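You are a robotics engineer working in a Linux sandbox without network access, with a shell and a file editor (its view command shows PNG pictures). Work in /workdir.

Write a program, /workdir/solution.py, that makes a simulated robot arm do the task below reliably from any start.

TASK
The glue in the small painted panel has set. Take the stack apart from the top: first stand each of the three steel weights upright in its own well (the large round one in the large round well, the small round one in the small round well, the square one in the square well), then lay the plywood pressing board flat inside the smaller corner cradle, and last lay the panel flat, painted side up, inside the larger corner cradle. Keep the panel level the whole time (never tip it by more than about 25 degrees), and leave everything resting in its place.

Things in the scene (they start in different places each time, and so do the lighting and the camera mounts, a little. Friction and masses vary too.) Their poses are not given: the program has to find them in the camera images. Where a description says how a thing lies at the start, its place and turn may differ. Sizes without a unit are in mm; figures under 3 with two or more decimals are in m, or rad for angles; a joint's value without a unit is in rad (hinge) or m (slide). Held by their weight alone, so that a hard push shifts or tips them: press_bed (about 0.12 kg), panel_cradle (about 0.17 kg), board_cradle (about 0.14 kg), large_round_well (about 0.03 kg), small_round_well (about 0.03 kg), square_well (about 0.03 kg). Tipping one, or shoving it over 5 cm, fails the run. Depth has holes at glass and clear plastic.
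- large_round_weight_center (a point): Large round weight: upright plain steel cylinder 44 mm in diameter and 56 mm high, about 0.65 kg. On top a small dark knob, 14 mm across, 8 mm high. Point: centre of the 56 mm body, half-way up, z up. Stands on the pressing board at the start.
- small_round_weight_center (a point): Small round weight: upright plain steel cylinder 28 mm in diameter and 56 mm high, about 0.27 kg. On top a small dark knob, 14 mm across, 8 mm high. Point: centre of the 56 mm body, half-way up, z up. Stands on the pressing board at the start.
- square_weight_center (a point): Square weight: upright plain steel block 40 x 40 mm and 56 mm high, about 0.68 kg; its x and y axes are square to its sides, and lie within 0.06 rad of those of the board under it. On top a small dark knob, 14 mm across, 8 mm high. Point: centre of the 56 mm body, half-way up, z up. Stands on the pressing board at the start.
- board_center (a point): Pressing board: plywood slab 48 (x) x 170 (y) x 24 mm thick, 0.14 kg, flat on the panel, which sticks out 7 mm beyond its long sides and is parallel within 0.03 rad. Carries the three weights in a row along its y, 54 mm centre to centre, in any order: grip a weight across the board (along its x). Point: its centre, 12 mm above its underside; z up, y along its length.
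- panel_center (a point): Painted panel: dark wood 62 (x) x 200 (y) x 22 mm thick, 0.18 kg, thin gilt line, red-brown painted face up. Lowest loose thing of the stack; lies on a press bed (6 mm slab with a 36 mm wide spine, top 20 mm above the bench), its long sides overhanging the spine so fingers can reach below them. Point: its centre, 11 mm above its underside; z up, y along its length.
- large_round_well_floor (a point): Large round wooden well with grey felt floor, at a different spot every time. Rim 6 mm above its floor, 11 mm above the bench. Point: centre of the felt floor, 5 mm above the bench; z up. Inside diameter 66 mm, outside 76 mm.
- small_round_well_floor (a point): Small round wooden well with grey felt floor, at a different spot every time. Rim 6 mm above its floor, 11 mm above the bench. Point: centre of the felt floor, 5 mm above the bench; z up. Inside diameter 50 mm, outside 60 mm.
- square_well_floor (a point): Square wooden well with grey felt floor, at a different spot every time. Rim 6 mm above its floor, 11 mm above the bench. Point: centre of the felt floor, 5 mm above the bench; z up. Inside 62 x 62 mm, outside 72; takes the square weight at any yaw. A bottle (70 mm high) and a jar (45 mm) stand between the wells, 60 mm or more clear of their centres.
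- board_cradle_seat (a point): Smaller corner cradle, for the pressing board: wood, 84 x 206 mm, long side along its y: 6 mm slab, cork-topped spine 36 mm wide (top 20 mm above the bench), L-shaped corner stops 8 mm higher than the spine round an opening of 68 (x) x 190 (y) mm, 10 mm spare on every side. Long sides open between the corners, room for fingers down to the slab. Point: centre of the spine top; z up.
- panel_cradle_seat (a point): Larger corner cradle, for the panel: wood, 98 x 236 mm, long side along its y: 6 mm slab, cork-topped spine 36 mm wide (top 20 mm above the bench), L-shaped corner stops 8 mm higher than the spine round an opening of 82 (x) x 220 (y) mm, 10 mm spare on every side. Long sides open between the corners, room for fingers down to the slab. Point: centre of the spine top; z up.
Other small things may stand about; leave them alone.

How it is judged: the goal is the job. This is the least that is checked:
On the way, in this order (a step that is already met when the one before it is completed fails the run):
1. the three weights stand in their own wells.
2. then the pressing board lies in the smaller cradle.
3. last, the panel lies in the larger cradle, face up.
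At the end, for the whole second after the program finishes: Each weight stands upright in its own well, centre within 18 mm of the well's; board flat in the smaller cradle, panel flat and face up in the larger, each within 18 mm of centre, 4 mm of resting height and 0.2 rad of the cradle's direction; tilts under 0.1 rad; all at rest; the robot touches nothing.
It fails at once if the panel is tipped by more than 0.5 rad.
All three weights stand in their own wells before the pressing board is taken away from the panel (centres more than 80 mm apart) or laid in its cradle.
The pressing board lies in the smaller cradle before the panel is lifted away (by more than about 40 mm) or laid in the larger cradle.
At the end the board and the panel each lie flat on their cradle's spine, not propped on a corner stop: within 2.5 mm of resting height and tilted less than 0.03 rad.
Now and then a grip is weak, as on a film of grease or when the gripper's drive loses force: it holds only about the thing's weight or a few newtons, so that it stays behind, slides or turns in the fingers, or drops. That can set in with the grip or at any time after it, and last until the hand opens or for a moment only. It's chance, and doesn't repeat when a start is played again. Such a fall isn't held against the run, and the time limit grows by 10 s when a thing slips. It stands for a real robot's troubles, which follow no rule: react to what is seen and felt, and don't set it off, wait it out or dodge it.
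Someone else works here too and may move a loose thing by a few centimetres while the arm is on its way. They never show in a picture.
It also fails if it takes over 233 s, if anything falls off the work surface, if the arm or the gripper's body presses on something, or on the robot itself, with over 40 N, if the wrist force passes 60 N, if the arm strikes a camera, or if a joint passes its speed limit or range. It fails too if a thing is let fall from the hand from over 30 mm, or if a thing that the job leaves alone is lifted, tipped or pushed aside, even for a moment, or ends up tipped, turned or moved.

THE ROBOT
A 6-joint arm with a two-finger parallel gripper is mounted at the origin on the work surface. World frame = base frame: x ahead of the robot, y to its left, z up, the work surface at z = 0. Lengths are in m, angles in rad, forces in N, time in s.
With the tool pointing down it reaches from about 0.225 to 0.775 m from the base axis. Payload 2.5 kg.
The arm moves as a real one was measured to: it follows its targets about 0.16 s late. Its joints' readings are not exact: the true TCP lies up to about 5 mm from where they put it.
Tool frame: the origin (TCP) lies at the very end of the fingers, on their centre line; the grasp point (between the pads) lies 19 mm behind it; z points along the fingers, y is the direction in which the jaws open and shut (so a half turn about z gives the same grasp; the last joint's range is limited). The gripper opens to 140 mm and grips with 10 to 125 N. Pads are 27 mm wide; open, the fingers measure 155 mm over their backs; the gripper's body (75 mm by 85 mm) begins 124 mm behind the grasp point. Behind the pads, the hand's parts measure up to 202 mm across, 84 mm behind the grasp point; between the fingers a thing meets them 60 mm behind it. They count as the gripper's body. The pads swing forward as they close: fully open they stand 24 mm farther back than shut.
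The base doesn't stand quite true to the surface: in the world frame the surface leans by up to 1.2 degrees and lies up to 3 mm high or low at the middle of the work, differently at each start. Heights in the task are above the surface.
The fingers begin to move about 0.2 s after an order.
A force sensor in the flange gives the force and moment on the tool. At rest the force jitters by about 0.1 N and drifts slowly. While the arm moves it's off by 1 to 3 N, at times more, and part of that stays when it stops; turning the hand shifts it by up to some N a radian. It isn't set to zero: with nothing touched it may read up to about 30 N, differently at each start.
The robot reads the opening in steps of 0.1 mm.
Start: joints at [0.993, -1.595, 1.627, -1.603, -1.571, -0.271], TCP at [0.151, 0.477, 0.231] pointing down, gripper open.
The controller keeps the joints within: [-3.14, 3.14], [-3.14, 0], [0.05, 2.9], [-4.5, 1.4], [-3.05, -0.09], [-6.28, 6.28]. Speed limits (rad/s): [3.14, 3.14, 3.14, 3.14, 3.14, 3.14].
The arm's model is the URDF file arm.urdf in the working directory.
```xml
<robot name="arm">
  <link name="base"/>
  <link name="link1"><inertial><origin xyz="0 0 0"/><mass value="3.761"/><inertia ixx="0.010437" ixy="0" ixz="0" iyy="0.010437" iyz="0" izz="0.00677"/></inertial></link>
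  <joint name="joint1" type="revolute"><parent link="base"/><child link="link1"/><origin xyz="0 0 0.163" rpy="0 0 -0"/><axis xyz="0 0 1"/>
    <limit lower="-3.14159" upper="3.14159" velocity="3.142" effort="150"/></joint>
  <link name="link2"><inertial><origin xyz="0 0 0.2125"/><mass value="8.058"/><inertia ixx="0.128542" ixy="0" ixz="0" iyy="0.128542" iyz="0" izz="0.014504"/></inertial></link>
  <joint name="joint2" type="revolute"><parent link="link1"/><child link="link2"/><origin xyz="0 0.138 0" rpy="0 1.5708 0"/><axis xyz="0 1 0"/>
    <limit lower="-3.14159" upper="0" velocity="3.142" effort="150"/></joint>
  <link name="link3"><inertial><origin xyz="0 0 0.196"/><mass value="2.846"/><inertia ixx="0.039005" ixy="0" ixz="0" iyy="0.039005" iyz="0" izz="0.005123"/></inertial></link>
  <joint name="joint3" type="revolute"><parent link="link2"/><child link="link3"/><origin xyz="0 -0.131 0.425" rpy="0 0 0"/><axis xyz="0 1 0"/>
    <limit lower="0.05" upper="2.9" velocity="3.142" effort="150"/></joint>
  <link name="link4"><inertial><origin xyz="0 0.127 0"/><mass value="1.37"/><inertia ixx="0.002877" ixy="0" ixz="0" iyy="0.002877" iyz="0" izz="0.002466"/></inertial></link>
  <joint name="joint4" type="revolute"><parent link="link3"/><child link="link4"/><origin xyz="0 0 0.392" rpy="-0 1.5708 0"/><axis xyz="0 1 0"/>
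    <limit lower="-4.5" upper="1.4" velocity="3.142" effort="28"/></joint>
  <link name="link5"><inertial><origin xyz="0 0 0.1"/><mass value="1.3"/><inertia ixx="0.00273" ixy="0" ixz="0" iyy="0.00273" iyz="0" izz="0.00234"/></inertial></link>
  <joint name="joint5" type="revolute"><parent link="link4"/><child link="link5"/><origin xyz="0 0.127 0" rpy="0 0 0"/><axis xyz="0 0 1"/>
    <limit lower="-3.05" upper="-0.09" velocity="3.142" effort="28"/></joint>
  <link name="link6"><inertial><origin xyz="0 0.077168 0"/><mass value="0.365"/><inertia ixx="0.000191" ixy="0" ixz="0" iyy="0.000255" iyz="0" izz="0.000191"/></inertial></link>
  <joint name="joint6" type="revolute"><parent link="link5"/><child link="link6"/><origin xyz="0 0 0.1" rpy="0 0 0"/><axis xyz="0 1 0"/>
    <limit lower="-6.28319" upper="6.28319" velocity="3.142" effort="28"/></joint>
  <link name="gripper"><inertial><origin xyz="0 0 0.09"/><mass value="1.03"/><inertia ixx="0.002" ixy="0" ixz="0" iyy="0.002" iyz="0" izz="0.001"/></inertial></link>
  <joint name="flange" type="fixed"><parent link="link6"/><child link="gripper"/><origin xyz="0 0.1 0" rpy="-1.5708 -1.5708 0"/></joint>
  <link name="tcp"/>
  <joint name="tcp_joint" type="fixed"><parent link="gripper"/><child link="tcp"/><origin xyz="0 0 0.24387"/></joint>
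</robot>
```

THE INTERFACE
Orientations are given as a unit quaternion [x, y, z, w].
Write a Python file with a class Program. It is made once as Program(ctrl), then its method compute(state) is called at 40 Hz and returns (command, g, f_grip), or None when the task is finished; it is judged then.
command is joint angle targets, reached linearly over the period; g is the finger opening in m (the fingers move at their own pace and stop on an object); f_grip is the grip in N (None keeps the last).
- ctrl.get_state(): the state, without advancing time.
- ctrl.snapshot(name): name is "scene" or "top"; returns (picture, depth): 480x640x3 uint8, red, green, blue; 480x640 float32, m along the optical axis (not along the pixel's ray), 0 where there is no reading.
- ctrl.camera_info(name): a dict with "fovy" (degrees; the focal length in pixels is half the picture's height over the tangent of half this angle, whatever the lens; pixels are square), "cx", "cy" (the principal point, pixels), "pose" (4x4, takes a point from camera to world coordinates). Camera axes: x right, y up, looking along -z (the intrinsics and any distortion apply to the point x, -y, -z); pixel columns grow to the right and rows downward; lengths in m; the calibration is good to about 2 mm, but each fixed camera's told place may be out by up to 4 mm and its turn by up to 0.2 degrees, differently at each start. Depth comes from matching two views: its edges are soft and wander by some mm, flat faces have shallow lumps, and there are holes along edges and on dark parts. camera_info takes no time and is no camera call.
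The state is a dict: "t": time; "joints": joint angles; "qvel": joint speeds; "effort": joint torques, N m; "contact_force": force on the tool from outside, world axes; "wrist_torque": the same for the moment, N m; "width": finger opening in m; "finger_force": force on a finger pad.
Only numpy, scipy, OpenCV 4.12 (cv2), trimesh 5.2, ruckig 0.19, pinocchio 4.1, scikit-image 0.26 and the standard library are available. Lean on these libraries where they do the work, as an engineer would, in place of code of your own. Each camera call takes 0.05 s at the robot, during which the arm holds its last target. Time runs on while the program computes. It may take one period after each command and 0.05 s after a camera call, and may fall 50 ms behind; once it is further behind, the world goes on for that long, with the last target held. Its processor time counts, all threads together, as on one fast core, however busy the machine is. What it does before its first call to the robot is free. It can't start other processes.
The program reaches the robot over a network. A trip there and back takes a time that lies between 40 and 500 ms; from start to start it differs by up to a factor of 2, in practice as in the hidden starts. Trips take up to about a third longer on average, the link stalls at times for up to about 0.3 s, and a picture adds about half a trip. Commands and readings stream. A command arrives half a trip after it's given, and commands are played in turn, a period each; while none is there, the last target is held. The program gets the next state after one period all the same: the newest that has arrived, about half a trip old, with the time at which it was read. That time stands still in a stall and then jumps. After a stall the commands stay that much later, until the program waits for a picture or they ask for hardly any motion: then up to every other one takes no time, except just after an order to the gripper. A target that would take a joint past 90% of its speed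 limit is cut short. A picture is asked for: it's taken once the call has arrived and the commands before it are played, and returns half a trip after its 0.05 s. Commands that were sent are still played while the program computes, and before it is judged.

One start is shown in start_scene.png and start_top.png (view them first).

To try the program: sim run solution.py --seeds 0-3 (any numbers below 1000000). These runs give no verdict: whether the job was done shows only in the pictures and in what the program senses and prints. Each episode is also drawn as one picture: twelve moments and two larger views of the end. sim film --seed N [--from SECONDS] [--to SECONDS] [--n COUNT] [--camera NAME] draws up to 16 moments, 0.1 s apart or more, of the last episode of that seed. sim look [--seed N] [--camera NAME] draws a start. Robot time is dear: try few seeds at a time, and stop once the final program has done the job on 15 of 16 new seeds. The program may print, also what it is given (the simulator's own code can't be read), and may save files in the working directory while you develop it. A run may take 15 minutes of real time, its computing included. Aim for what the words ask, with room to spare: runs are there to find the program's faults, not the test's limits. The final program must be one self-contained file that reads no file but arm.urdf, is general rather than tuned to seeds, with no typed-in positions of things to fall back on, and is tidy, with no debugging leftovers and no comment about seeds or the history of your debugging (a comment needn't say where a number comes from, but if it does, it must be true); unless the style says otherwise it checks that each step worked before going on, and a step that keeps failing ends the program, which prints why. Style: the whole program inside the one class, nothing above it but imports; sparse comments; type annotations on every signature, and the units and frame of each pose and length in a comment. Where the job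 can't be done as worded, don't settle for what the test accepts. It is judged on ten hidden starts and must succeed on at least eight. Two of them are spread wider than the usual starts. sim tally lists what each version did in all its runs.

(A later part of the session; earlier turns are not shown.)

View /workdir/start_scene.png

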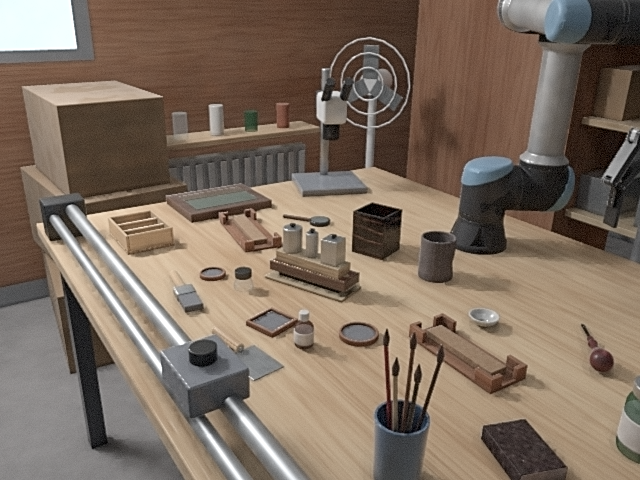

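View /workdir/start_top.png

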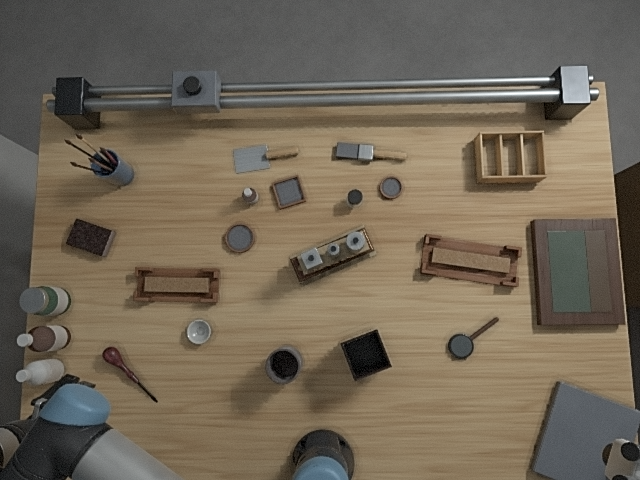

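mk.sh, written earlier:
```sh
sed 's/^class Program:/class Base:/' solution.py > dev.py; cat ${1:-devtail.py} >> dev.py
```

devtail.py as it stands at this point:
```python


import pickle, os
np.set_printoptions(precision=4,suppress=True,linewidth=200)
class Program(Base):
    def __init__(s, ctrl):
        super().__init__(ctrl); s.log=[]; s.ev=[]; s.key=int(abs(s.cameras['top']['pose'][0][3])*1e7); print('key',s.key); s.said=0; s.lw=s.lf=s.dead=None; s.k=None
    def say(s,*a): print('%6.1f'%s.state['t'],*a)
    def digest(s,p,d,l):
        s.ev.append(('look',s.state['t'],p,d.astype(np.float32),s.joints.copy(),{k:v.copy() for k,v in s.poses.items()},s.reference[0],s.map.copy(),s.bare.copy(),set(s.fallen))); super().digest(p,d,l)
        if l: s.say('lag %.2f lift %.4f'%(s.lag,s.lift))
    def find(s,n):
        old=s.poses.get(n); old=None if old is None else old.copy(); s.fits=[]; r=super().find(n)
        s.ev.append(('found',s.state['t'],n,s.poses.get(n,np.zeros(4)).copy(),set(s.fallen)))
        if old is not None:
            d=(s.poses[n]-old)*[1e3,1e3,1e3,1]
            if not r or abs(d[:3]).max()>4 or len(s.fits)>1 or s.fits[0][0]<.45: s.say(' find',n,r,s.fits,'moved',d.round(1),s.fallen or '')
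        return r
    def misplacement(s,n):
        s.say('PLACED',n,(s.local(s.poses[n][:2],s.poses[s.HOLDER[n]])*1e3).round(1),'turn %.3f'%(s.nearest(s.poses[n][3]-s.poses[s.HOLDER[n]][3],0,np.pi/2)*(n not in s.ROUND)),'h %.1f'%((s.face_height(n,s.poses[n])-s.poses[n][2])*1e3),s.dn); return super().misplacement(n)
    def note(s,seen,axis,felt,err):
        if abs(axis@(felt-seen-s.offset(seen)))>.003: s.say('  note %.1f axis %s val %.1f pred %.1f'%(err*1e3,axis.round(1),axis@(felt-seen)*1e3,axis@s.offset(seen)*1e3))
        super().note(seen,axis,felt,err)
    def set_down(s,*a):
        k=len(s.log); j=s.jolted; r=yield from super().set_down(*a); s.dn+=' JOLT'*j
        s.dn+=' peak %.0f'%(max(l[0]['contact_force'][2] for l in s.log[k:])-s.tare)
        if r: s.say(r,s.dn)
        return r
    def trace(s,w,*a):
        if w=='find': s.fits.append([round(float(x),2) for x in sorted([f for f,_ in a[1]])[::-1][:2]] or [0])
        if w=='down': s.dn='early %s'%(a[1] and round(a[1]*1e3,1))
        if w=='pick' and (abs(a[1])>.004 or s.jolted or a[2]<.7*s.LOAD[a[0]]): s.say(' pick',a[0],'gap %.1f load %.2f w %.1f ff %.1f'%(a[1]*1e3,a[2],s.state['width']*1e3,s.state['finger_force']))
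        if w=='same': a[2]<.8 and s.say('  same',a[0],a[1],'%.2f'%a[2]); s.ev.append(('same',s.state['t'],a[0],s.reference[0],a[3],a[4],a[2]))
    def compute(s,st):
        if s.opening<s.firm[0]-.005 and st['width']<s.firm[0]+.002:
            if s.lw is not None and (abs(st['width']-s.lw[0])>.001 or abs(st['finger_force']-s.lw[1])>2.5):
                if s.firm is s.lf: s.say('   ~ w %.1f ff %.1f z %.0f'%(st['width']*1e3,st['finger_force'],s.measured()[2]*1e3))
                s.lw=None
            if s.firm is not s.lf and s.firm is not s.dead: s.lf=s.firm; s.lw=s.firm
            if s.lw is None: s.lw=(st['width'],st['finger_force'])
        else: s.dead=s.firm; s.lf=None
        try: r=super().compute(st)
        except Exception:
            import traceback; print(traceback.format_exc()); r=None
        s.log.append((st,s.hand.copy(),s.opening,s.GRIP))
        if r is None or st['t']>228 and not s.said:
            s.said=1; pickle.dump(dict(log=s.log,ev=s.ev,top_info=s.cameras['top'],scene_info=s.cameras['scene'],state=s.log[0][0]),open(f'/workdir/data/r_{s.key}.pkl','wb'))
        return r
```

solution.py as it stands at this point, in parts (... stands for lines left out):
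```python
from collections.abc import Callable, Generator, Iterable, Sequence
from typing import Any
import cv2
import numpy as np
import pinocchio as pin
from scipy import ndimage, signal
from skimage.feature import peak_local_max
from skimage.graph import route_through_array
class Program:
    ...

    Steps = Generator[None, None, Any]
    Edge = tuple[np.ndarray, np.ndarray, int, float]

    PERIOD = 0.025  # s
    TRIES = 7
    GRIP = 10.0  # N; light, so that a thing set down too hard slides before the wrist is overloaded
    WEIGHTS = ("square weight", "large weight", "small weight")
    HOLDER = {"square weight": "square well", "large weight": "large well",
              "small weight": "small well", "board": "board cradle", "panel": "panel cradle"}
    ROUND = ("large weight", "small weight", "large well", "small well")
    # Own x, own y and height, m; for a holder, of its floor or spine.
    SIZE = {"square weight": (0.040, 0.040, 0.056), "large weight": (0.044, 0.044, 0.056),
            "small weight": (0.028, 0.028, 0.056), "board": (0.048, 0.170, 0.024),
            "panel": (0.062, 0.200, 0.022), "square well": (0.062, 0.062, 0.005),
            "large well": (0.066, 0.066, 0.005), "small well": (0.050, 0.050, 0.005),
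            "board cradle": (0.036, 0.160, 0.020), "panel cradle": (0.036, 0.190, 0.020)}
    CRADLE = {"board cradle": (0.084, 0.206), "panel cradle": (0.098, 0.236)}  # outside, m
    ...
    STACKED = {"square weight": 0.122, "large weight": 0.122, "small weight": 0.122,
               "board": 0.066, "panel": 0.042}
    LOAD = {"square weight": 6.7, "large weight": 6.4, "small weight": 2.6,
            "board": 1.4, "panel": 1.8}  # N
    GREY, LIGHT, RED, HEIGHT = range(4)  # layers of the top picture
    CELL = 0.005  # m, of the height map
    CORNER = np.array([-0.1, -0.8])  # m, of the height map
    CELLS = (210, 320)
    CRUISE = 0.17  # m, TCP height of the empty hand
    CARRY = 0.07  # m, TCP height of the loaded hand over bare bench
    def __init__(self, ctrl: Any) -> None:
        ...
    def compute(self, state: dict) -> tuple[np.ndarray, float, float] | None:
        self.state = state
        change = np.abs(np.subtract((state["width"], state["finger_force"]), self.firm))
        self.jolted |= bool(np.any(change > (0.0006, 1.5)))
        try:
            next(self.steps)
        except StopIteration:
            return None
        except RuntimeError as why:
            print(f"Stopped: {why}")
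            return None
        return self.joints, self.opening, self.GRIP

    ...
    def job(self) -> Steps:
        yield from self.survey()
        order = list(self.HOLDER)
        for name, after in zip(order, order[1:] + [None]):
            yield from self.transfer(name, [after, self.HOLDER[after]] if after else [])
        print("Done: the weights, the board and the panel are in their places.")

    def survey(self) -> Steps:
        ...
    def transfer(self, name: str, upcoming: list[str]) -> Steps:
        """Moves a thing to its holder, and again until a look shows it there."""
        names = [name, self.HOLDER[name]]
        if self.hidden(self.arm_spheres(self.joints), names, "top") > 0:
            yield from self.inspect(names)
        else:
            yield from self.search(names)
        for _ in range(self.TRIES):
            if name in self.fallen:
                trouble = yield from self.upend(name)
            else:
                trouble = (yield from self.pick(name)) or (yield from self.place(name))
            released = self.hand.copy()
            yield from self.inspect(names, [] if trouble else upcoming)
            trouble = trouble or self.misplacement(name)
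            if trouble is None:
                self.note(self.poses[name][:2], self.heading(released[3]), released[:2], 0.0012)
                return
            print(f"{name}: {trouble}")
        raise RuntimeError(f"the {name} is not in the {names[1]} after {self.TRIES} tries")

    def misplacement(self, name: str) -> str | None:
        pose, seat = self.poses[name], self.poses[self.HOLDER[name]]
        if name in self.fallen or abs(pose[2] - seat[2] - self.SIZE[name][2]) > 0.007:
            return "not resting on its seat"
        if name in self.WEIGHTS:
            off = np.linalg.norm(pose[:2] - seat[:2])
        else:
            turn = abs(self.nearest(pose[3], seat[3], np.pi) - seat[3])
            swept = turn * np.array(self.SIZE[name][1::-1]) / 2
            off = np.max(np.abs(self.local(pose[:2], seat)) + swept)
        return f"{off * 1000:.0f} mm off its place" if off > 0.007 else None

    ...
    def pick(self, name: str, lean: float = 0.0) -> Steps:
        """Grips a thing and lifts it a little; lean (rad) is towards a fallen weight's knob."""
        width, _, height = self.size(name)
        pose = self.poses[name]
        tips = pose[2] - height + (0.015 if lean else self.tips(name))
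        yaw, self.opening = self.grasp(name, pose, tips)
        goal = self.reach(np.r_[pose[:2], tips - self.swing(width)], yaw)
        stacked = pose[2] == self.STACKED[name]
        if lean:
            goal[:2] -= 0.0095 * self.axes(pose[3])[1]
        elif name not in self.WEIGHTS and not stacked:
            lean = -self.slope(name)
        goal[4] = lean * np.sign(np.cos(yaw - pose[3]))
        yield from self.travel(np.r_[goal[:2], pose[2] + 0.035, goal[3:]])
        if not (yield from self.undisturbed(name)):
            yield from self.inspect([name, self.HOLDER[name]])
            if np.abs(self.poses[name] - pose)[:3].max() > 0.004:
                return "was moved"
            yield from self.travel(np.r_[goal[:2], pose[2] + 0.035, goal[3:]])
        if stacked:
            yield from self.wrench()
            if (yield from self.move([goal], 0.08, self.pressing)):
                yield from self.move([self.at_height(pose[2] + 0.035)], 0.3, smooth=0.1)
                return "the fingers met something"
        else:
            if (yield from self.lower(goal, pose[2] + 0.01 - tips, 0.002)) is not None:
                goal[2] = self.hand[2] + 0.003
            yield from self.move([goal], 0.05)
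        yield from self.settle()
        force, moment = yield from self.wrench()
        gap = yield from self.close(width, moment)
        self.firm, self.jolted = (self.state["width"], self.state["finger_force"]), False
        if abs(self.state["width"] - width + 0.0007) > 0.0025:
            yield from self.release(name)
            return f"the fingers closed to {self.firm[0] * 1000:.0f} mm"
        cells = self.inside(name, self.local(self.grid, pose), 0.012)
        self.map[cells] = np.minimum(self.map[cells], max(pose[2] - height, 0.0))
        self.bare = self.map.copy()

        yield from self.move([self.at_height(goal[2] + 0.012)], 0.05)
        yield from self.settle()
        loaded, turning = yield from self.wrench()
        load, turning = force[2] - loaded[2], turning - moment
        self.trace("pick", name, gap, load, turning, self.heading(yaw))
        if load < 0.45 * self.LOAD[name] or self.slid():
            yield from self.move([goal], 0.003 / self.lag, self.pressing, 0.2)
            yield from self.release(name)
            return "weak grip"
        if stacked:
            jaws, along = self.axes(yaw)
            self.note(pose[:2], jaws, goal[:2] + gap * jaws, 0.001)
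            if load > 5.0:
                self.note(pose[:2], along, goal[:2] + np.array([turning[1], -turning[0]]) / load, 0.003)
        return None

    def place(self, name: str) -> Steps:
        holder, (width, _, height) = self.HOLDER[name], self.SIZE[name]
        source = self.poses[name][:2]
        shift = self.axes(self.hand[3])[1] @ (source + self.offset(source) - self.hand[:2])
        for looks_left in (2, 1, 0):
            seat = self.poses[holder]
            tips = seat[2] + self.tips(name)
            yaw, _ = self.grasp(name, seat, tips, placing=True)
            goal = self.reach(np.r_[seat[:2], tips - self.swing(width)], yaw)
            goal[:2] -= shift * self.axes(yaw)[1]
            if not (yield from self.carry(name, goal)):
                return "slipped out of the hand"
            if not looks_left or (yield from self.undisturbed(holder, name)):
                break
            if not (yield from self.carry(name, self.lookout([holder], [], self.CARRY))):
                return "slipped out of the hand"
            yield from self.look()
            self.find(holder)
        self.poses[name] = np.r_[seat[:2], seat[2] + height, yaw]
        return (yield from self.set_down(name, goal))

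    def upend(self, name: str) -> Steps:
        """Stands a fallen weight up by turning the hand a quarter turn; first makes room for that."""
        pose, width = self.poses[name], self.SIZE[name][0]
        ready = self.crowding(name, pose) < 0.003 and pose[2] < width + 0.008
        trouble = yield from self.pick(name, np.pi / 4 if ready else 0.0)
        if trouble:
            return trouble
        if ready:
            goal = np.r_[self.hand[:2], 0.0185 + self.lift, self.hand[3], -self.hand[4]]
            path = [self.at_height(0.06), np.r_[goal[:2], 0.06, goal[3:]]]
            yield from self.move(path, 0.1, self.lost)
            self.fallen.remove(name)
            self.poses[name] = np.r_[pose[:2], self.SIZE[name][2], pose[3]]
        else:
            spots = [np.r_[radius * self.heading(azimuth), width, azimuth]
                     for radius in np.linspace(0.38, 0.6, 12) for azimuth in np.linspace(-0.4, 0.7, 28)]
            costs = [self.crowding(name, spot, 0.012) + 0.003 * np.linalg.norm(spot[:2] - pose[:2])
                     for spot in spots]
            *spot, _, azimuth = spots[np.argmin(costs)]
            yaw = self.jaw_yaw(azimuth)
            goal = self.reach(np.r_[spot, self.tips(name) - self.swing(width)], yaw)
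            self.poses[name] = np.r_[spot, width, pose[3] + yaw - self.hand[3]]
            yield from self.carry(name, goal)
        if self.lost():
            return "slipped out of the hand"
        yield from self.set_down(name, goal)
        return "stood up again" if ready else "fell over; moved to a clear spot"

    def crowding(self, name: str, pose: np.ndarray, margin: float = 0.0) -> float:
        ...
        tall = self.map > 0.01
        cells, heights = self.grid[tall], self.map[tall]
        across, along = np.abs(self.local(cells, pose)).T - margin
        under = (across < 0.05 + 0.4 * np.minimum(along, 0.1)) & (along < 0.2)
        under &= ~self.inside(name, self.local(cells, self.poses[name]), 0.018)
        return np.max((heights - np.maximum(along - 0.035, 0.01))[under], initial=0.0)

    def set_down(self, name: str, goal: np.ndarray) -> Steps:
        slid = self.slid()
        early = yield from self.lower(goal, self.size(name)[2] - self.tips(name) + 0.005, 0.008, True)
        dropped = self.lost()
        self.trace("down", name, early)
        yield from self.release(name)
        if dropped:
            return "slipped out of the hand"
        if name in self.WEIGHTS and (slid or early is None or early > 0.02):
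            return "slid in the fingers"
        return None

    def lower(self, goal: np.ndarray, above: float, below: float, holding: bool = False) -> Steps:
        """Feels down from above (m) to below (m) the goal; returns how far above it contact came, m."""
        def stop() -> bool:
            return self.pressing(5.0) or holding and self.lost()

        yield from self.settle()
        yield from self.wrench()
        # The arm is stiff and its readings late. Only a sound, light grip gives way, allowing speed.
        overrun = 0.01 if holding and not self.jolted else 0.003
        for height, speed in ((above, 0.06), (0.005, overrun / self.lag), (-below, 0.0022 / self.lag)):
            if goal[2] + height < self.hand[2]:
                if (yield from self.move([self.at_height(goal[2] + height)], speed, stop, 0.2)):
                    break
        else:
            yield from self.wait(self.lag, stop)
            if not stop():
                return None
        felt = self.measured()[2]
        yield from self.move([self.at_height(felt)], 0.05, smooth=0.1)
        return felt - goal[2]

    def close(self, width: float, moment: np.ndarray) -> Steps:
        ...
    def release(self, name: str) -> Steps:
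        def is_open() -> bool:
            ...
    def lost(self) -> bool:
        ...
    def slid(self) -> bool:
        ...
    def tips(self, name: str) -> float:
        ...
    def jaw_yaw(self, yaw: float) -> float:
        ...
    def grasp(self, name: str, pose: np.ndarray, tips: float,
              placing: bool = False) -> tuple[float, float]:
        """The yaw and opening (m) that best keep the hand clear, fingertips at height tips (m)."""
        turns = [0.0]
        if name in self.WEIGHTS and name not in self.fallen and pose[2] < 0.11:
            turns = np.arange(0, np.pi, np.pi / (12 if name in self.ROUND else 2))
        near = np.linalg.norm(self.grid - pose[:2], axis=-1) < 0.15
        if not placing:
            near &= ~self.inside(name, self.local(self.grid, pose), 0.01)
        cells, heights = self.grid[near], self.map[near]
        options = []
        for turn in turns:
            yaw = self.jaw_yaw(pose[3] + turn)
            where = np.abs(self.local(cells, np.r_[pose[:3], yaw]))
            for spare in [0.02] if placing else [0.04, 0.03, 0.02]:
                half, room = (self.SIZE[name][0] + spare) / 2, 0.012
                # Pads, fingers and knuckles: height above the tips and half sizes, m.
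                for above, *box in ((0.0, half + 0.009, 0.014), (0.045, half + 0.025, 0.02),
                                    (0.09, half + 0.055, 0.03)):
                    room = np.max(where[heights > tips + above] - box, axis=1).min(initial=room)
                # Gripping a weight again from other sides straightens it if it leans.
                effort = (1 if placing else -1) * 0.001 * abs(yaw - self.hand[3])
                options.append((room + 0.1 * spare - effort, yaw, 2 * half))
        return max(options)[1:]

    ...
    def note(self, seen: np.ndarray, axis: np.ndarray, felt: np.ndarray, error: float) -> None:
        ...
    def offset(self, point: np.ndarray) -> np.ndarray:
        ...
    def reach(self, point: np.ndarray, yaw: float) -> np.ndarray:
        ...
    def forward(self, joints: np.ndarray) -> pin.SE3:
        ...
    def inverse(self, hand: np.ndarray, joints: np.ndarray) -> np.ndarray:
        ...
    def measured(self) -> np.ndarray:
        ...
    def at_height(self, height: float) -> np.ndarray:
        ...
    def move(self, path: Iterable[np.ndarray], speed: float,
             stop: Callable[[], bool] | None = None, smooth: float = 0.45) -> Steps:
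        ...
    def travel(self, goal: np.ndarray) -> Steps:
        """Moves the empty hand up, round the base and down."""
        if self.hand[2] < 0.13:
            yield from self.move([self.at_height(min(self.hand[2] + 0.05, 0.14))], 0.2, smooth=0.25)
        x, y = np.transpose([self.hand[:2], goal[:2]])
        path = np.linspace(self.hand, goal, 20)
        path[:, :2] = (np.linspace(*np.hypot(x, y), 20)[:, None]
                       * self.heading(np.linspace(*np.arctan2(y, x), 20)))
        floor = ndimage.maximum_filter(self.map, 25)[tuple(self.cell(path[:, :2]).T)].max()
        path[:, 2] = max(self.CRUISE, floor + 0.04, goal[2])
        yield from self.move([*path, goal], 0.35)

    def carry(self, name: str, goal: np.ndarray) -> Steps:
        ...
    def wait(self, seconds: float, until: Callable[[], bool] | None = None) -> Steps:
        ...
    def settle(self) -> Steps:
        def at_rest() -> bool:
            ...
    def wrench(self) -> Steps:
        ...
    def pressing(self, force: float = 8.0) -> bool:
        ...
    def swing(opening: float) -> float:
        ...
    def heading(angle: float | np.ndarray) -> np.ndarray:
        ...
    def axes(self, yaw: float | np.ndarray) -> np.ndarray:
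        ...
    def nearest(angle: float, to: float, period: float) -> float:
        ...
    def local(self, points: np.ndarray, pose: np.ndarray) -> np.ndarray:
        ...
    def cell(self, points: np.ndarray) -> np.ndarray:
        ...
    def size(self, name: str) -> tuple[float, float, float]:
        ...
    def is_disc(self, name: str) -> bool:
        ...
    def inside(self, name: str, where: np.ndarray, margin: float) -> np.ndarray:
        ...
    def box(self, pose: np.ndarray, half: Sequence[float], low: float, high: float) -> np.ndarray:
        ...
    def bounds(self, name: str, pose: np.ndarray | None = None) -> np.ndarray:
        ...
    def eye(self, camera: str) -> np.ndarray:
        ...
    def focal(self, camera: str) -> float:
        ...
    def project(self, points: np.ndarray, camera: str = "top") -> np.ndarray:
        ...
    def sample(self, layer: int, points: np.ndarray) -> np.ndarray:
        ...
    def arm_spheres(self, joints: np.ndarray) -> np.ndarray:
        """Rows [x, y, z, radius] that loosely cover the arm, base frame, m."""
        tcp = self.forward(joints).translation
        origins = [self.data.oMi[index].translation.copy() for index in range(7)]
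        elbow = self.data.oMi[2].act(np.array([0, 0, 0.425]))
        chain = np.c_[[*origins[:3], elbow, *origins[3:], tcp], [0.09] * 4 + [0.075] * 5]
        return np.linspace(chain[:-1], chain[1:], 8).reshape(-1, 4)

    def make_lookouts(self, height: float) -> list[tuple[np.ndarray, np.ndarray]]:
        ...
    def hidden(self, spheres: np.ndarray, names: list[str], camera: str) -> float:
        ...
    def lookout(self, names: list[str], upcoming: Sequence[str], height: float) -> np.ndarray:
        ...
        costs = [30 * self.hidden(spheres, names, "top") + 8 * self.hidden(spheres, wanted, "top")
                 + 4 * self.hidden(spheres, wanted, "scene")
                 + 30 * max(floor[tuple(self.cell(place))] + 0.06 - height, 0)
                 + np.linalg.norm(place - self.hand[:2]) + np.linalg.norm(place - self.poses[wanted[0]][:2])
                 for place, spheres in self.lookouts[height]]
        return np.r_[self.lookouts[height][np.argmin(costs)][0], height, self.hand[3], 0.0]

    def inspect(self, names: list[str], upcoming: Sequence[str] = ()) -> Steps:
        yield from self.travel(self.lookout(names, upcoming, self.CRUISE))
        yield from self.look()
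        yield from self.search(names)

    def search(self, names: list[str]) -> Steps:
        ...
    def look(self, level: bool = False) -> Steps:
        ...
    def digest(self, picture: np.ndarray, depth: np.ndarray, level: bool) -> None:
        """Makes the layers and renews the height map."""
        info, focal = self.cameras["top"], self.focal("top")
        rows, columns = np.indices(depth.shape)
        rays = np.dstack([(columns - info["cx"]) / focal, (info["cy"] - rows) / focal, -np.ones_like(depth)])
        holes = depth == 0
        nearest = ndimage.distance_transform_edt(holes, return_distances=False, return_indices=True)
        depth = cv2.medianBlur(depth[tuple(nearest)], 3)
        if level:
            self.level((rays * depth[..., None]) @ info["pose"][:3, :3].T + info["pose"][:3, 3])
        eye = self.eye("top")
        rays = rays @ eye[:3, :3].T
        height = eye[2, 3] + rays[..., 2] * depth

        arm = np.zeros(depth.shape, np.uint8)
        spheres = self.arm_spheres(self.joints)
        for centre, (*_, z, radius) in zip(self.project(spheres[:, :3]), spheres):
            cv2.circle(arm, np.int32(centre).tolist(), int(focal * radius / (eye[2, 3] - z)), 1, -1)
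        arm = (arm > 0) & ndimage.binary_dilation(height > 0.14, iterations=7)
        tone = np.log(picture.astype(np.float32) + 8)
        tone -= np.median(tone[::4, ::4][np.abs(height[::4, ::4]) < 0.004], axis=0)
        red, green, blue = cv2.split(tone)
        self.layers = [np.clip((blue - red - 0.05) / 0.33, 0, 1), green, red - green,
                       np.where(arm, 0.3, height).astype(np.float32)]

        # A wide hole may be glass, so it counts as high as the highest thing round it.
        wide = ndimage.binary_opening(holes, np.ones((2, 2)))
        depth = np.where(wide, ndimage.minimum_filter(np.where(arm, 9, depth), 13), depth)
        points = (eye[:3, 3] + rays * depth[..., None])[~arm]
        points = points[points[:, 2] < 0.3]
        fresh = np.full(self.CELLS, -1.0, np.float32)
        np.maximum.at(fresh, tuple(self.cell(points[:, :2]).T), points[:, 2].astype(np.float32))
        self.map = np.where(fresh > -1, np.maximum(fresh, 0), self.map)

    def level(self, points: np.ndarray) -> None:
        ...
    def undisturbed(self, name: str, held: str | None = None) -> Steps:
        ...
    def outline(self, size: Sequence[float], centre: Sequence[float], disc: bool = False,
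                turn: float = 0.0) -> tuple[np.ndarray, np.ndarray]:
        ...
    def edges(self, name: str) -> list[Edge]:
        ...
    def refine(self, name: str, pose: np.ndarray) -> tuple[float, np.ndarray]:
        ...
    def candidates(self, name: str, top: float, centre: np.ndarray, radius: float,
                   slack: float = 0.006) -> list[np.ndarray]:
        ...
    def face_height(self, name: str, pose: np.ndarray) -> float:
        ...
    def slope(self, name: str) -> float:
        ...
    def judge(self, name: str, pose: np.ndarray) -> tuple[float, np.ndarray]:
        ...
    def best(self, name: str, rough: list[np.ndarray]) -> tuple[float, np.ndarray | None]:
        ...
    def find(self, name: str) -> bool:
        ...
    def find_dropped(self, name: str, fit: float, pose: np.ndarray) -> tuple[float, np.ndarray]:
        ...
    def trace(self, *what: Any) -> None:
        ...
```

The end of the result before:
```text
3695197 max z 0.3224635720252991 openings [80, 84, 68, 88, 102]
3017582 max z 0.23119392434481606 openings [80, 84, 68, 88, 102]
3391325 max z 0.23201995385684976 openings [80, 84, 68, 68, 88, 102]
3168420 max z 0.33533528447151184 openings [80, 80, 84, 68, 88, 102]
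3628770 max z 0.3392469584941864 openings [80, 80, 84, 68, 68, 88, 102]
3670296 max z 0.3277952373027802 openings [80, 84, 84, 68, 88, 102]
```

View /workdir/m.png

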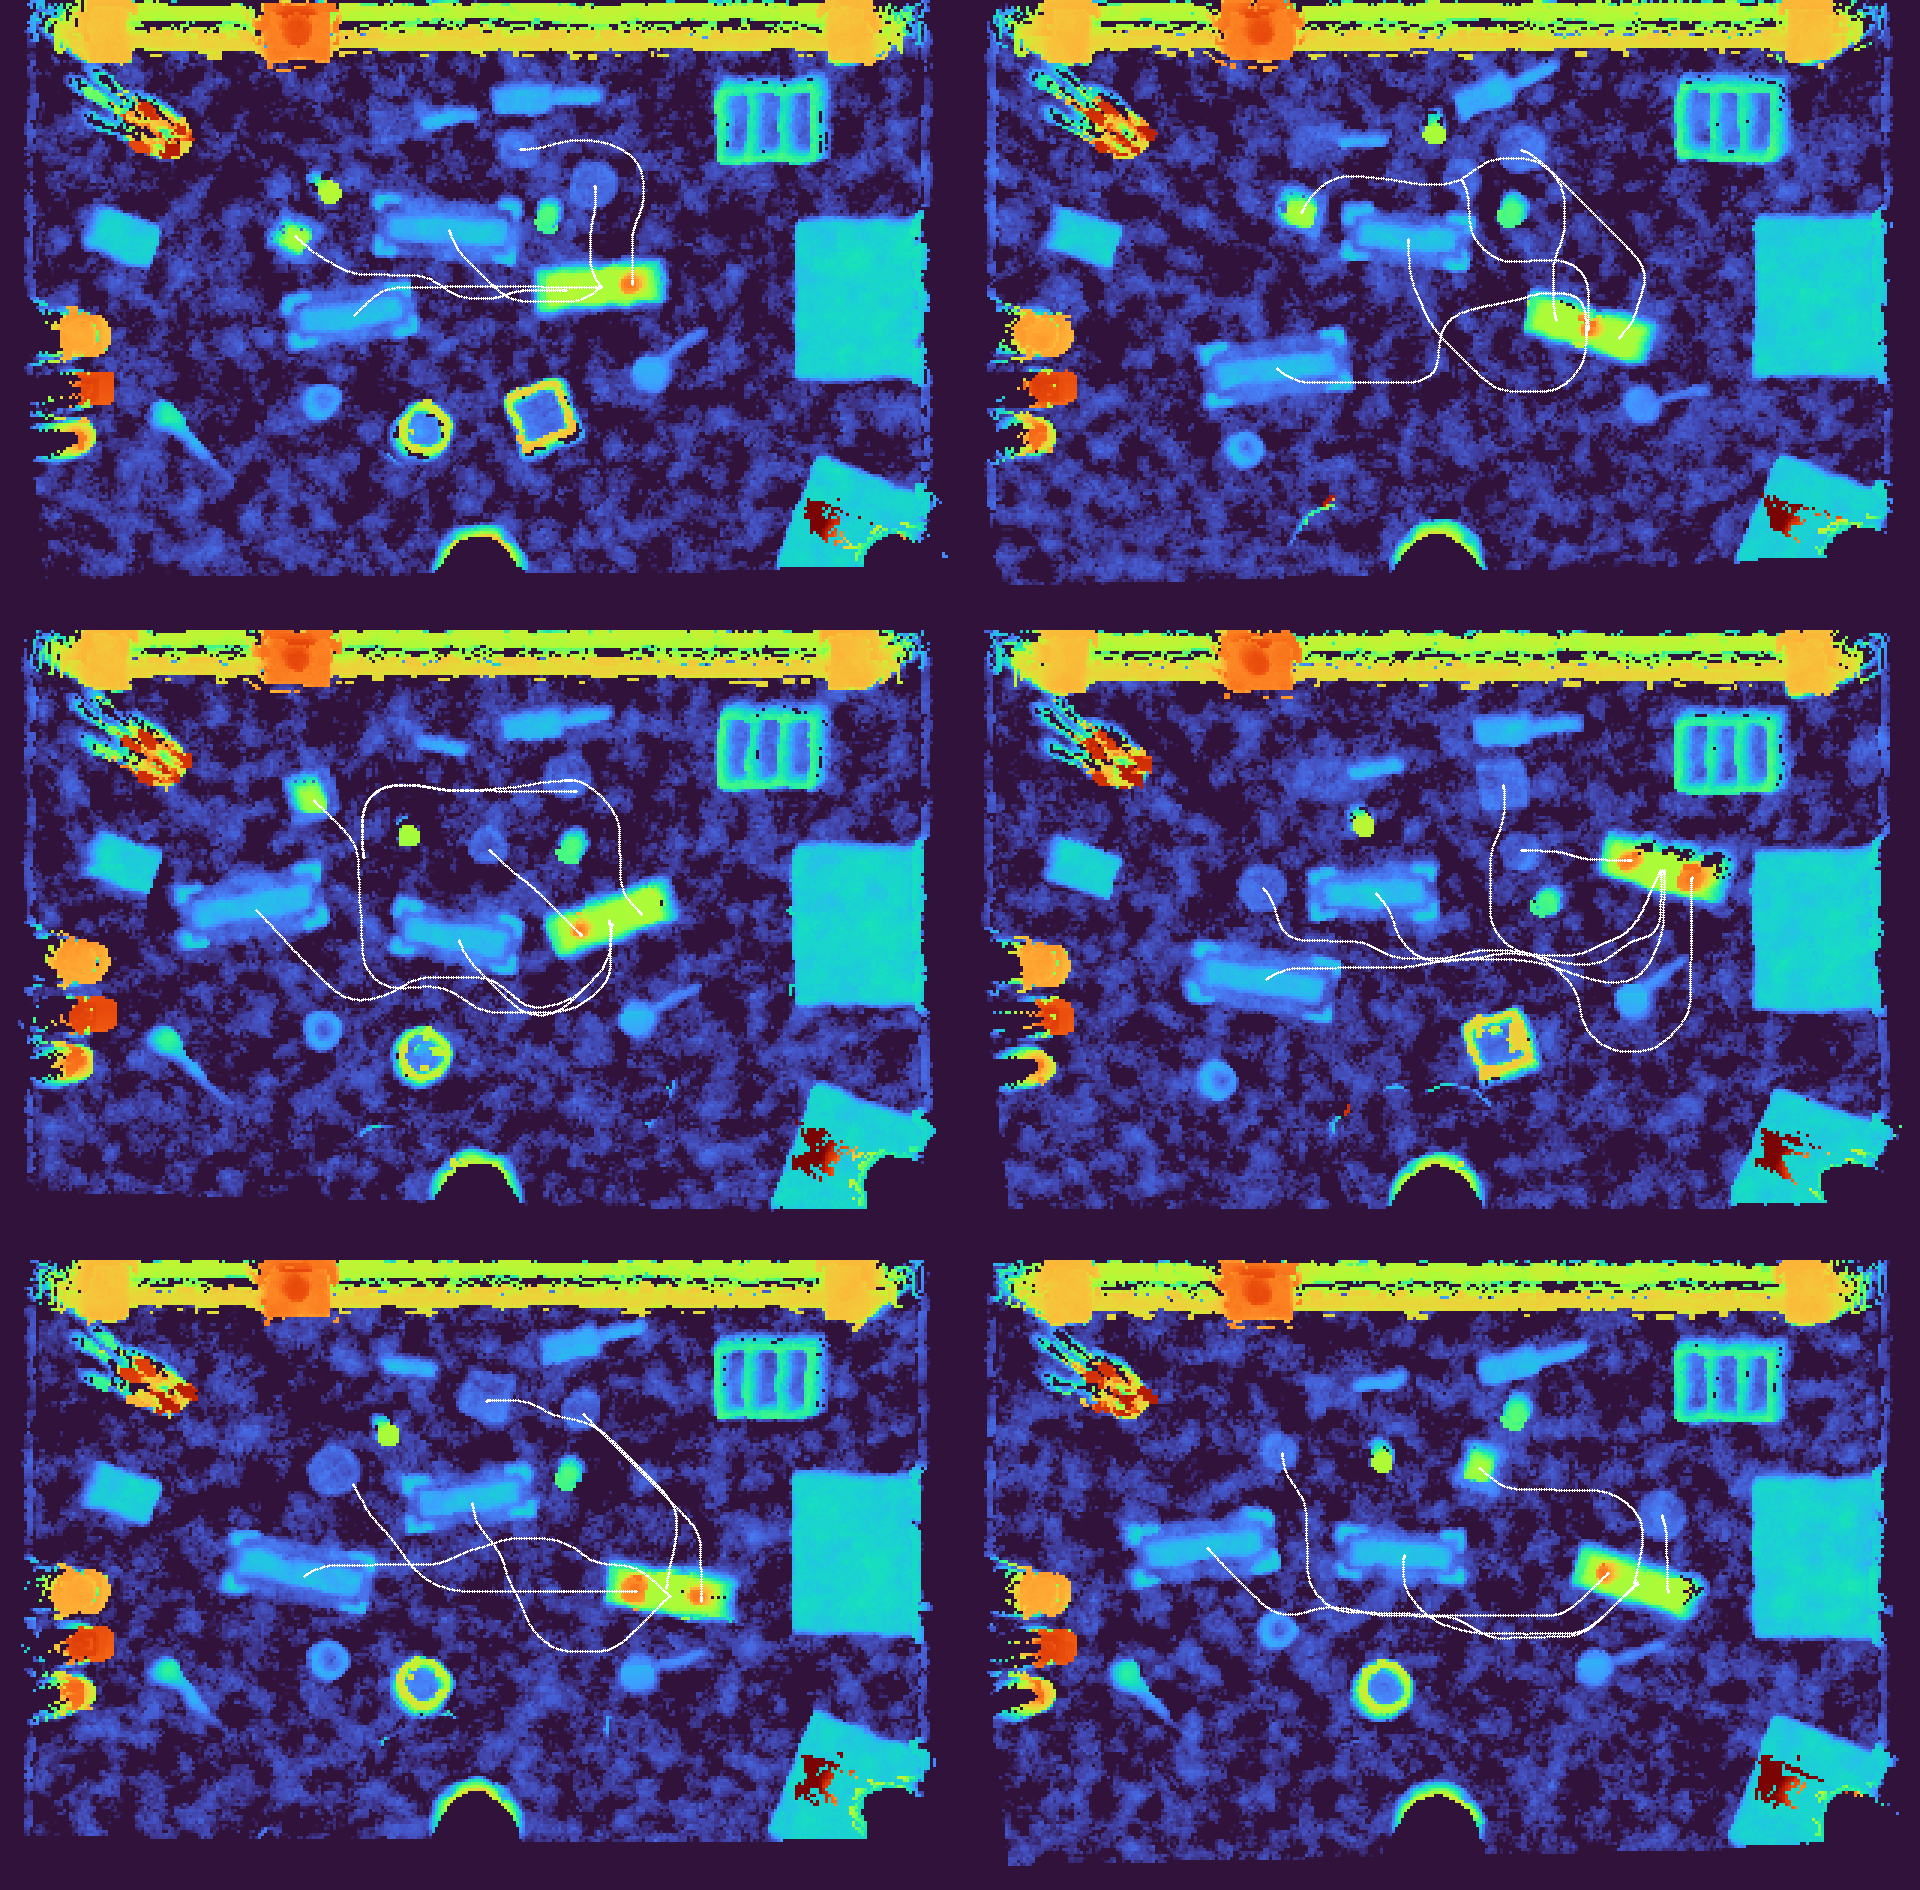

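```bash
cd /workdir; python - <<'E'
s=open('solution.py').read()
def R(a,b):
    global s
    assert s.count(a)==1,(a,s.count(a)); s=s.replace(a,b)
def between(a,b,new):
    global s
    i=s.index(a); j=s.index(b,i); s=s[:i]+new+s[j:]
R("int(focal * radius / (eye[2, 3] - z))","int(1.7 * focal * radius / (eye[2, 3] - z))")
R("[0.09] * 4 + [0.075] * 5]","[0.09] * 4 + [0.075] * 4 + [0.09]]")
R("max(self.CRUISE, floor + 0.04, goal[2])","max(self.CRUISE, min(floor + 0.04, 0.25), goal[2])")
R('''if after else [])
''','''if after else [])
            if name in (self.WEIGHTS[-1], order[-1]):
                yield from self.review(order[:order.index(name) + 1])
''')
between("        if self.hidden(self.arm_spheres(self.joints), names","        for _ in range(self.TRIES)","        yield from self.refresh(names)\n")
R('''    def misplacement(self, name: str) -> str | None:
''','''    def review(self, names: list[str]) -> Steps:
        """Checks that things put away earlier are still in place."""
        for name in names:
            yield from self.refresh([name, self.HOLDER[name]])
            trouble = self.misplacement(name, 0.009)
            if trouble:
                print(f"{name}: now {trouble}")
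                yield from self.transfer(name, [])

    def misplacement(self, name: str, tolerance: float = 0.007) -> str | None:
        """Why a thing does not count as lying within tolerance (m) of its seat, or None."""
''')
R("if off > 0.007 else None","if off > tolerance else None")
R('''    def inspect(''','''    def refresh(self, names: list[str]) -> Steps:
        """Updates the things' poses, from the last picture if the arm left them in view."""
        if self.hidden(self.arm_spheres(self.joints), names, "top") > 0:
            yield from self.inspect(names)
        else:
            yield from self.search(names)

    def inspect(''')
R("stacked = pose[2] == self.STACKED[name]","stacked = abs(pose[2] - self.STACKED[name]) < 0.001")
R('''        cells = self.inside(name, self.local(self.grid, pose), 0.012)
''','''        jaws, along = self.axes(yaw)
        if stacked:
            self.note(pose[:2], jaws, goal[:2] + gap * jaws, 0.001)
        cells = self.inside(name, self.local(self.grid, pose), 0.012)
''')
between("        if stacked:\n            jaws, along","        return None\n\n    def place",'''        if stacked and load > 5.0 and not self.jolted:
            self.note(pose[:2], along, goal[:2] + np.array([turning[1], -turning[0]]) / load, 0.003)
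''')
R("load < 0.45 * self.LOAD","load < 0.65 * self.LOAD")
R("self.local(self.grid, pose), 0.01)\n        cells, heights","self.local(self.grid, pose), 0.02 if pose[2] > 0.11 else 0.01)\n        cells, heights")
between("        for looks_left in (2, 1, 0):","    def upend(",'''        doubted = False
        for tries_left in (3, 2, 1, 0):
            seat = self.poses[holder]
            tips = seat[2] + self.tips(name)
            yaw, _ = self.grasp(name, seat, tips, placing=True)
            goal = self.reach(np.r_[seat[:2], tips - self.swing(width)], yaw)
            goal[:2] -= shift * self.axes(yaw)[1]
            if not (yield from self.carry(name, goal)):
                return "slipped out of the hand"
            if tries_left > 1 and not (yield from self.undisturbed(holder, name)):
                if not (yield from self.carry(name, self.lookout([holder], [], self.CARRY))):
                    return "slipped out of the hand"
                yield from self.look()
                self.find(holder)
                continue
            jolted, slid = self.jolted, self.slid()
            early = yield from self.set_down(name, goal)
            # Early contact with a sound grip may be the rim of a holder that has just been moved.
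            if doubted or jolted or early is None or early < 0.0045 or not tries_left:
                break
            doubted = True
        self.poses[name] = np.r_[seat[:2], seat[2] + height, yaw]
        dropped = self.lost()
        yield from self.release(name)
        if dropped:
            return "slipped out of the hand"
        if name in self.WEIGHTS and (slid or early is None or early > 0.02):
            return "slid in the fingers"
        return None

''')
R('''        yield from self.set_down(name, goal)
        return "stood''','''        yield from self.set_down(name, goal)
        yield from self.release(name)
        return "stood''')
between("        slid = self.slid()\n        early = yield from self.lower","    def lower(",'''        """Lowers a held thing, which may have slid down to the fingertips, onto its support."""
        early = yield from self.lower(goal, self.size(name)[2] - self.tips(name) + 0.005, 0.008, True)
        self.trace("down", name, early)
        return early

''')
R("if tries_left > 1 and not (","if tries_left and not (")
open('solution.py','w').write(s)
s=open('devtail.py').read()
s=s.replace("def misplacement(s,n):\n        s.say(","def misplacement(s,n,*a):\n        a or s.say(").replace("super().misplacement(n)","super().misplacement(n,*a)")
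i=s.index("    def set_down");j=s.index("    def trace")
s=s[:i]+"""    def set_down(s,*a):
        s.k=len(s.log); j=s.jolted; r=yield from super().set_down(*a); s.dn+=' JOLT'*j
        if r is None or r>.0045: s.say(s.dn)
        return r
    def release(s,n):
        yield from super().release(n)
        if s.k: s.dn+=' peak %.0f'%(max(l[0]['contact_force'][2] for l in s.log[s.k:])-s.tare); s.k=None
"""+s[j:]
open('devtail.py','w').write(s)
E
cp devtail.py mis.py; cat >> mis.py <<'E'
    once=()
    def place(s,name):
        plan={3391325:{'small weight':'topple'},3017582:{'board':'tilt','panel':'bench'},3118129:{'large weight':'rim','square weight':'bench','board':'bench'},3670296:{'small weight':'rim','large weight':'topple'}}[s.key].get(name)
        if name in s.once or not plan: return (yield from super().place(name))
        s.once+=(name,); rng=np.random.default_rng(s.key+len(s.once)); src=s.poses[name].copy(); yaw=s.hand[3]; z=s.tips(name)
        if plan=='rim': spot=s.poses[s.HOLDER[name]][:2]+[.016,0]; z+=.011
        elif plan=='tilt': spot=src[:2]+.105*s.axes(src[3])[1]*np.sign(s.axes(src[3])[1][1]); z+=.042
        else:
            d=ndimage.distance_transform_edt(s.map<.0095)*s.CELL; r=np.linalg.norm(s.grid,axis=-1)
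            d=d*((r>.36)&(r<.56)&(s.grid[...,1]>-.3)&(s.grid[...,1]<.4)&(s.grid[...,0]>.3)); c=s.grid[d>d.max()-.005]; spot=c[rng.integers(len(c))]; print('clear',d.max())
            yaw+=.25
            if plan=='topple': yaw=s.jaw_yaw(np.arctan2(spot[1],spot[0])+np.pi/2+.3)
        goal=np.r_[spot,z+s.lift,yaw,0]
        if not (yield from s.carry(name,goal)): return 'lost'
        if plan=='topple':
            goal[4]=.8*np.sign(s.axes(yaw)[1]@spot); yield from s.move([np.r_[spot,.06,goal[3:]]],.1); s.jolted=True
        yield from s.set_down(name,goal); yield from s.release(name)
        s.say('TEST',plan,name,spot,'lean dir',s.axes(yaw)[1]*np.sign(goal[4]))
        s.poses[name]=np.r_[spot+[.03,.03],s.SIZE[name][2],yaw]
        return 'test'
    def upend(s,name):
        s.say('upend',s.poses[name],'knob dir',s.axes(s.poses[name][3])[1]); return (yield from super().upend(name))
E
sh mk.sh mis.py; sim run dev.py --seeds 7; sim run dev.py --seeds 9-11
```

```text
seed 7: ran (97.12 s, 1.55 s of it while the program computed)
  peaks (forces smoothed over 0.04 s; joint_speed as a share of its limit): {'wrist_N': 13.07, 'joint_speed': 0.37}
  printed:
    key 3017582
       0.0 lag 0.64 lift -0.0009
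      12.5    ~ w 39.6 ff 14.5 z 178
      28.0 early 4.5 JOLT
      31.9 PLACED square weight [0.8 3.5] turn 0.056 h 2.0 early 4.5 JOLT peak 16
      31.9   note 1.2 axis [ 1.  -0.3] val 1.0 pred -2.6
      51.2 PLACED large weight [-0.5  1.3] turn -0.000 h 1.2 early 0.6 peak 15
      73.1 PLACED small weight [0.  0.5] turn -0.000 h -2.5 early 0.3 peak 16
      73.1  find square well True [[0.41]] moved [0. 0. 0. 0.] 
      86.7 TEST tilt board [ 0.4284 -0.1471] lean dir [0. 0.]
      89.1  find board False [[-0.07, -1.81], [0.2]] moved [0. 0. 0. 0.] 
      91.7  find board False [[-0.16, -1.89], [0.23]] moved [0. 0. 0. 0.] 
      95.6  find board False [[-0.29, -1.47], [0.2]] moved [0. 0. 0. 0.] 
    Stopped: cannot find the board
seed 7 drawn, picture: /workdir/pics/film_38_7.png
1 run
seed 9: ran (208.63 s, 2.81 s of it while the program computed)
  peaks (forces smoothed over 0.04 s; joint_speed as a share of its limit): {'wrist_N': 21.45, 'joint_speed': 0.5}; upsets: ['large_round_well was moved 22 mm at 35.7 s']
  printed:
    key 3391325
       0.1 lag 0.57 lift 0.0013
       9.2   note 1.0 axis [0.9 0.4] val -7.7 pred 0.0
      10.5  pick square weight gap -7.7 load 6.02 w 39.7 ff 10.2
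      26.7 PLACED square weight [-0.3  1.8] turn 0.013 h -1.4 early 1.3 peak 13
      37.7   same large well 814 -0.18
      42.1  find large well True [[0.75, 0.14]] moved [-19.2  -9.9   0.    0. ] 
      53.9 PLACED large weight [-0.3  0.8] turn 0.000 h -0.0 early 1.0 peak 15
    clear 0.11236102527122116
      76.4 early 4.7 JOLT
      76.9 TEST topple small weight [0.33  0.395] lean dir [0.3857 0.9226]
      80.2  find small weight True [[-2.39], [0], [0.64, 0.36]] moved [-13.2  -0.8 -30.9   6.4] {'small weight'}
    small weight: test
      80.2 upend [0.3468 0.4242 0.0251 5.9632] knob dir [0.3146 0.9492]
     100.4    ~ w 27.0 ff 9.7 z 5
     100.4    ~ w 27.0 ff 16.4 z 5
     103.8  find small weight True [[0.54, 0.54], [0], [0.54, 0.33]] moved [ 2.3  0.8  0.  -6.2] {'small weight'}
    small weight: fell over; moved to a clear spot
     103.8 upend [0.3694 0.31   0.028  0.7533] knob dir [-0.684   0.7295]
     127.2  find small weight True [[0.84, 0.83]] moved [ 6.5 -7.5  0.   0. ] 
    small weight: stood up again
     158.1 PLACED small weight [-0.8  1.7] turn -0.000 h 0.8 early 0.4 peak 24
     158.1  find square well True [[0.41]] moved [0. 0. 0. 0.] 
     158.1  find large well True [[0.41]] moved [0. 0. 0. 0.] 
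     166.1    ~ w 40.9 ff 0.0 z 67
     166.1    ~ w 36.4 ff 0.0 z 68
     168.6  find board True [[1.16, 0.91]] moved [12.3  3.8  0.   0. ] 
    board: slipped out of the hand
     185.6 PLACED board [ 0.3 -0.5] turn -0.002 h 1.0 early -0.1 peak 23
     206.5 PLACED panel [-1.3  1.4] turn -0.003 h -1.2 early 0.8 peak 16
     206.5  find square well True [[0.43]] moved [0. 0. 0. 0.] 
    Done: the weights, the board and the panel are in their places.
seed 10: stopped at 233.01 s: out of time (233.01 s, 1.75 s of it while the program computed)
  peaks (forces smoothed over 0.04 s; joint_speed as a share of its limit): {'wrist_N': 20.01, 'joint_speed': 0.47}
  printed:
    key 3670296
       0.1 lag 0.59 lift -0.0034
      11.6   note 3.0 axis [0.2 1. ] val -5.2 pred -0.0
      25.2 PLACED square weight [0.3 2. ] turn -0.012 h -0.2 early 0.0 peak 16
    clear 0.11401754250991379
      47.0 early 6.5 JOLT
      47.6 TEST topple large weight [ 0.335 -0.135] lean dir [ 0.9966 -0.083 ]
      51.0  find large weight True [[-1.35], [0], [0.49, 0.27]] moved [  7.7 -29.5 -16.5   6.2] {'large weight'}
    large weight: test
      51.0 upend [ 0.3727 -0.1345  0.0395  4.591 ] knob dir [ 0.9926 -0.1211]
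      82.5  find large weight True [[0.46, 0.46], [0], [0.46, 0.3]] moved [-4.1 -0.3  0.   0.1] {'large weight'}
    large weight: fell over; moved to a clear spot
      82.5 upend [0.3142 0.2072 0.044  3.7759] knob dir [ 0.5926 -0.8055]
     111.3  find large weight True [[0.43, 0.43], [0.19], [0.43, 0.25]] moved [-3.8 -2.3  0.   0.1] {'large weight'}
    large weight: fell over; moved to a clear spot
     111.3 upend [0.3304 0.1786 0.044  3.7022] knob dir [ 0.5317 -0.8469]
     128.8  pick large weight gap -4.3 load 7.39 w 43.8 ff 10.0
     140.8  find large weight True [[0.69, 0.59]] moved [-10.2  13.3   0.    0. ] 
    large weight: stood up again
     174.1 PLACED large weight [1.  2.5] turn -0.000 h 0.3 early 2.9 peak 16
     192.3 TEST rim small weight [0.6427 0.2652] lean dir [0. 0.]
     195.1  find small weight True [[0.38, -4.85], [0.56], [0.2, -0.55]] moved [-47.1 -31.8   8.9   0. ] 
     195.1  find small well False [[-0.29, -0.35]] moved [0. 0. 0. 0.] 
    small weight: test
     222.1   same small well 1068 0.61
     226.0 early 5.4
     227.9   same small well 1068 0.61
     232.2 early 5.4
seed 11: ran (230.66 s, 2.59 s of it while the program computed)
  peaks (forces smoothed over 0.04 s; joint_speed as a share of its limit): {'wrist_N': 24.07, 'joint_speed': 0.57}
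  printed:
    key 3118129
       0.0 lag 0.77 lift 0.0036
       9.2   note 1.0 axis [ 1.  -0.2] val 4.2 pred 0.0
      10.6  pick square weight gap 4.1 load 6.41 w 39.7 ff 10.3
    clear 0.10259142264341596
      22.6 TEST bench square weight [ 0.32  -0.175] lean dir [-0.  0.]
      25.6  find square weight True [[0.83, -4.91]] moved [-32.5 -29.3   0.    0. ] 
    square weight: test
      48.4    ~ w 36.1 ff 0.0 z 70
      48.4    ~ w 29.5 ff 0.0 z 72
      48.5    ~ w 28.2 ff 0.0 z 74
      51.1  find square weight True [[0.92, 0.92]] moved [1.5 9.3 0.  0. ] 
    square weight: slipped out of the hand
      85.9 PLACED square weight [0.4 3.8] turn 0.000 h -0.2 early 2.4 peak 20
     102.6 TEST rim large weight [0.6397 0.0137] lean dir [0. 0.]
     105.7  find large weight True [[0.52, -4.86]] moved [-39.  -28.8   0.    0. ] 
    large weight: test
     128.6   same large well 1016 0.63
     139.7 PLACED large weight [3.8 4. ] turn 0.000 h 1.2 early -4.9 peak 17
     161.0 PLACED small weight [1.  0.5] turn -0.000 h 0.6 early 1.5 peak 18
    clear 0.10307764064044152
     177.4 TEST bench board [ 0.325 -0.17 ] lean dir [-0.  0.]
     180.2  find board True [[0.6, -1.77]] moved [-33.  -28.5   0.   -0. ] 
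    board: test
     208.0 PLACED board [-3.3  0.5] turn -0.000 h 0.3 early 1.4 peak 22
     208.0   note 1.2 axis [ 1. -0.] val 7.1 pred 3.7
     220.1   same panel cradle 1469 0.80
     228.4 PLACED panel [-1.7  1. ] turn 0.000 h 0.8 early 0.5 peak 22
    Done: the weights, the board and the panel are in their places.
seed 9 drawn, picture: /workdir/pics/film_41_9.png
seed 10 drawn, picture: /workdir/pics/film_41_10.png
seed 11 drawn, picture: /workdir/pics/film_41_11.png
3 run
```

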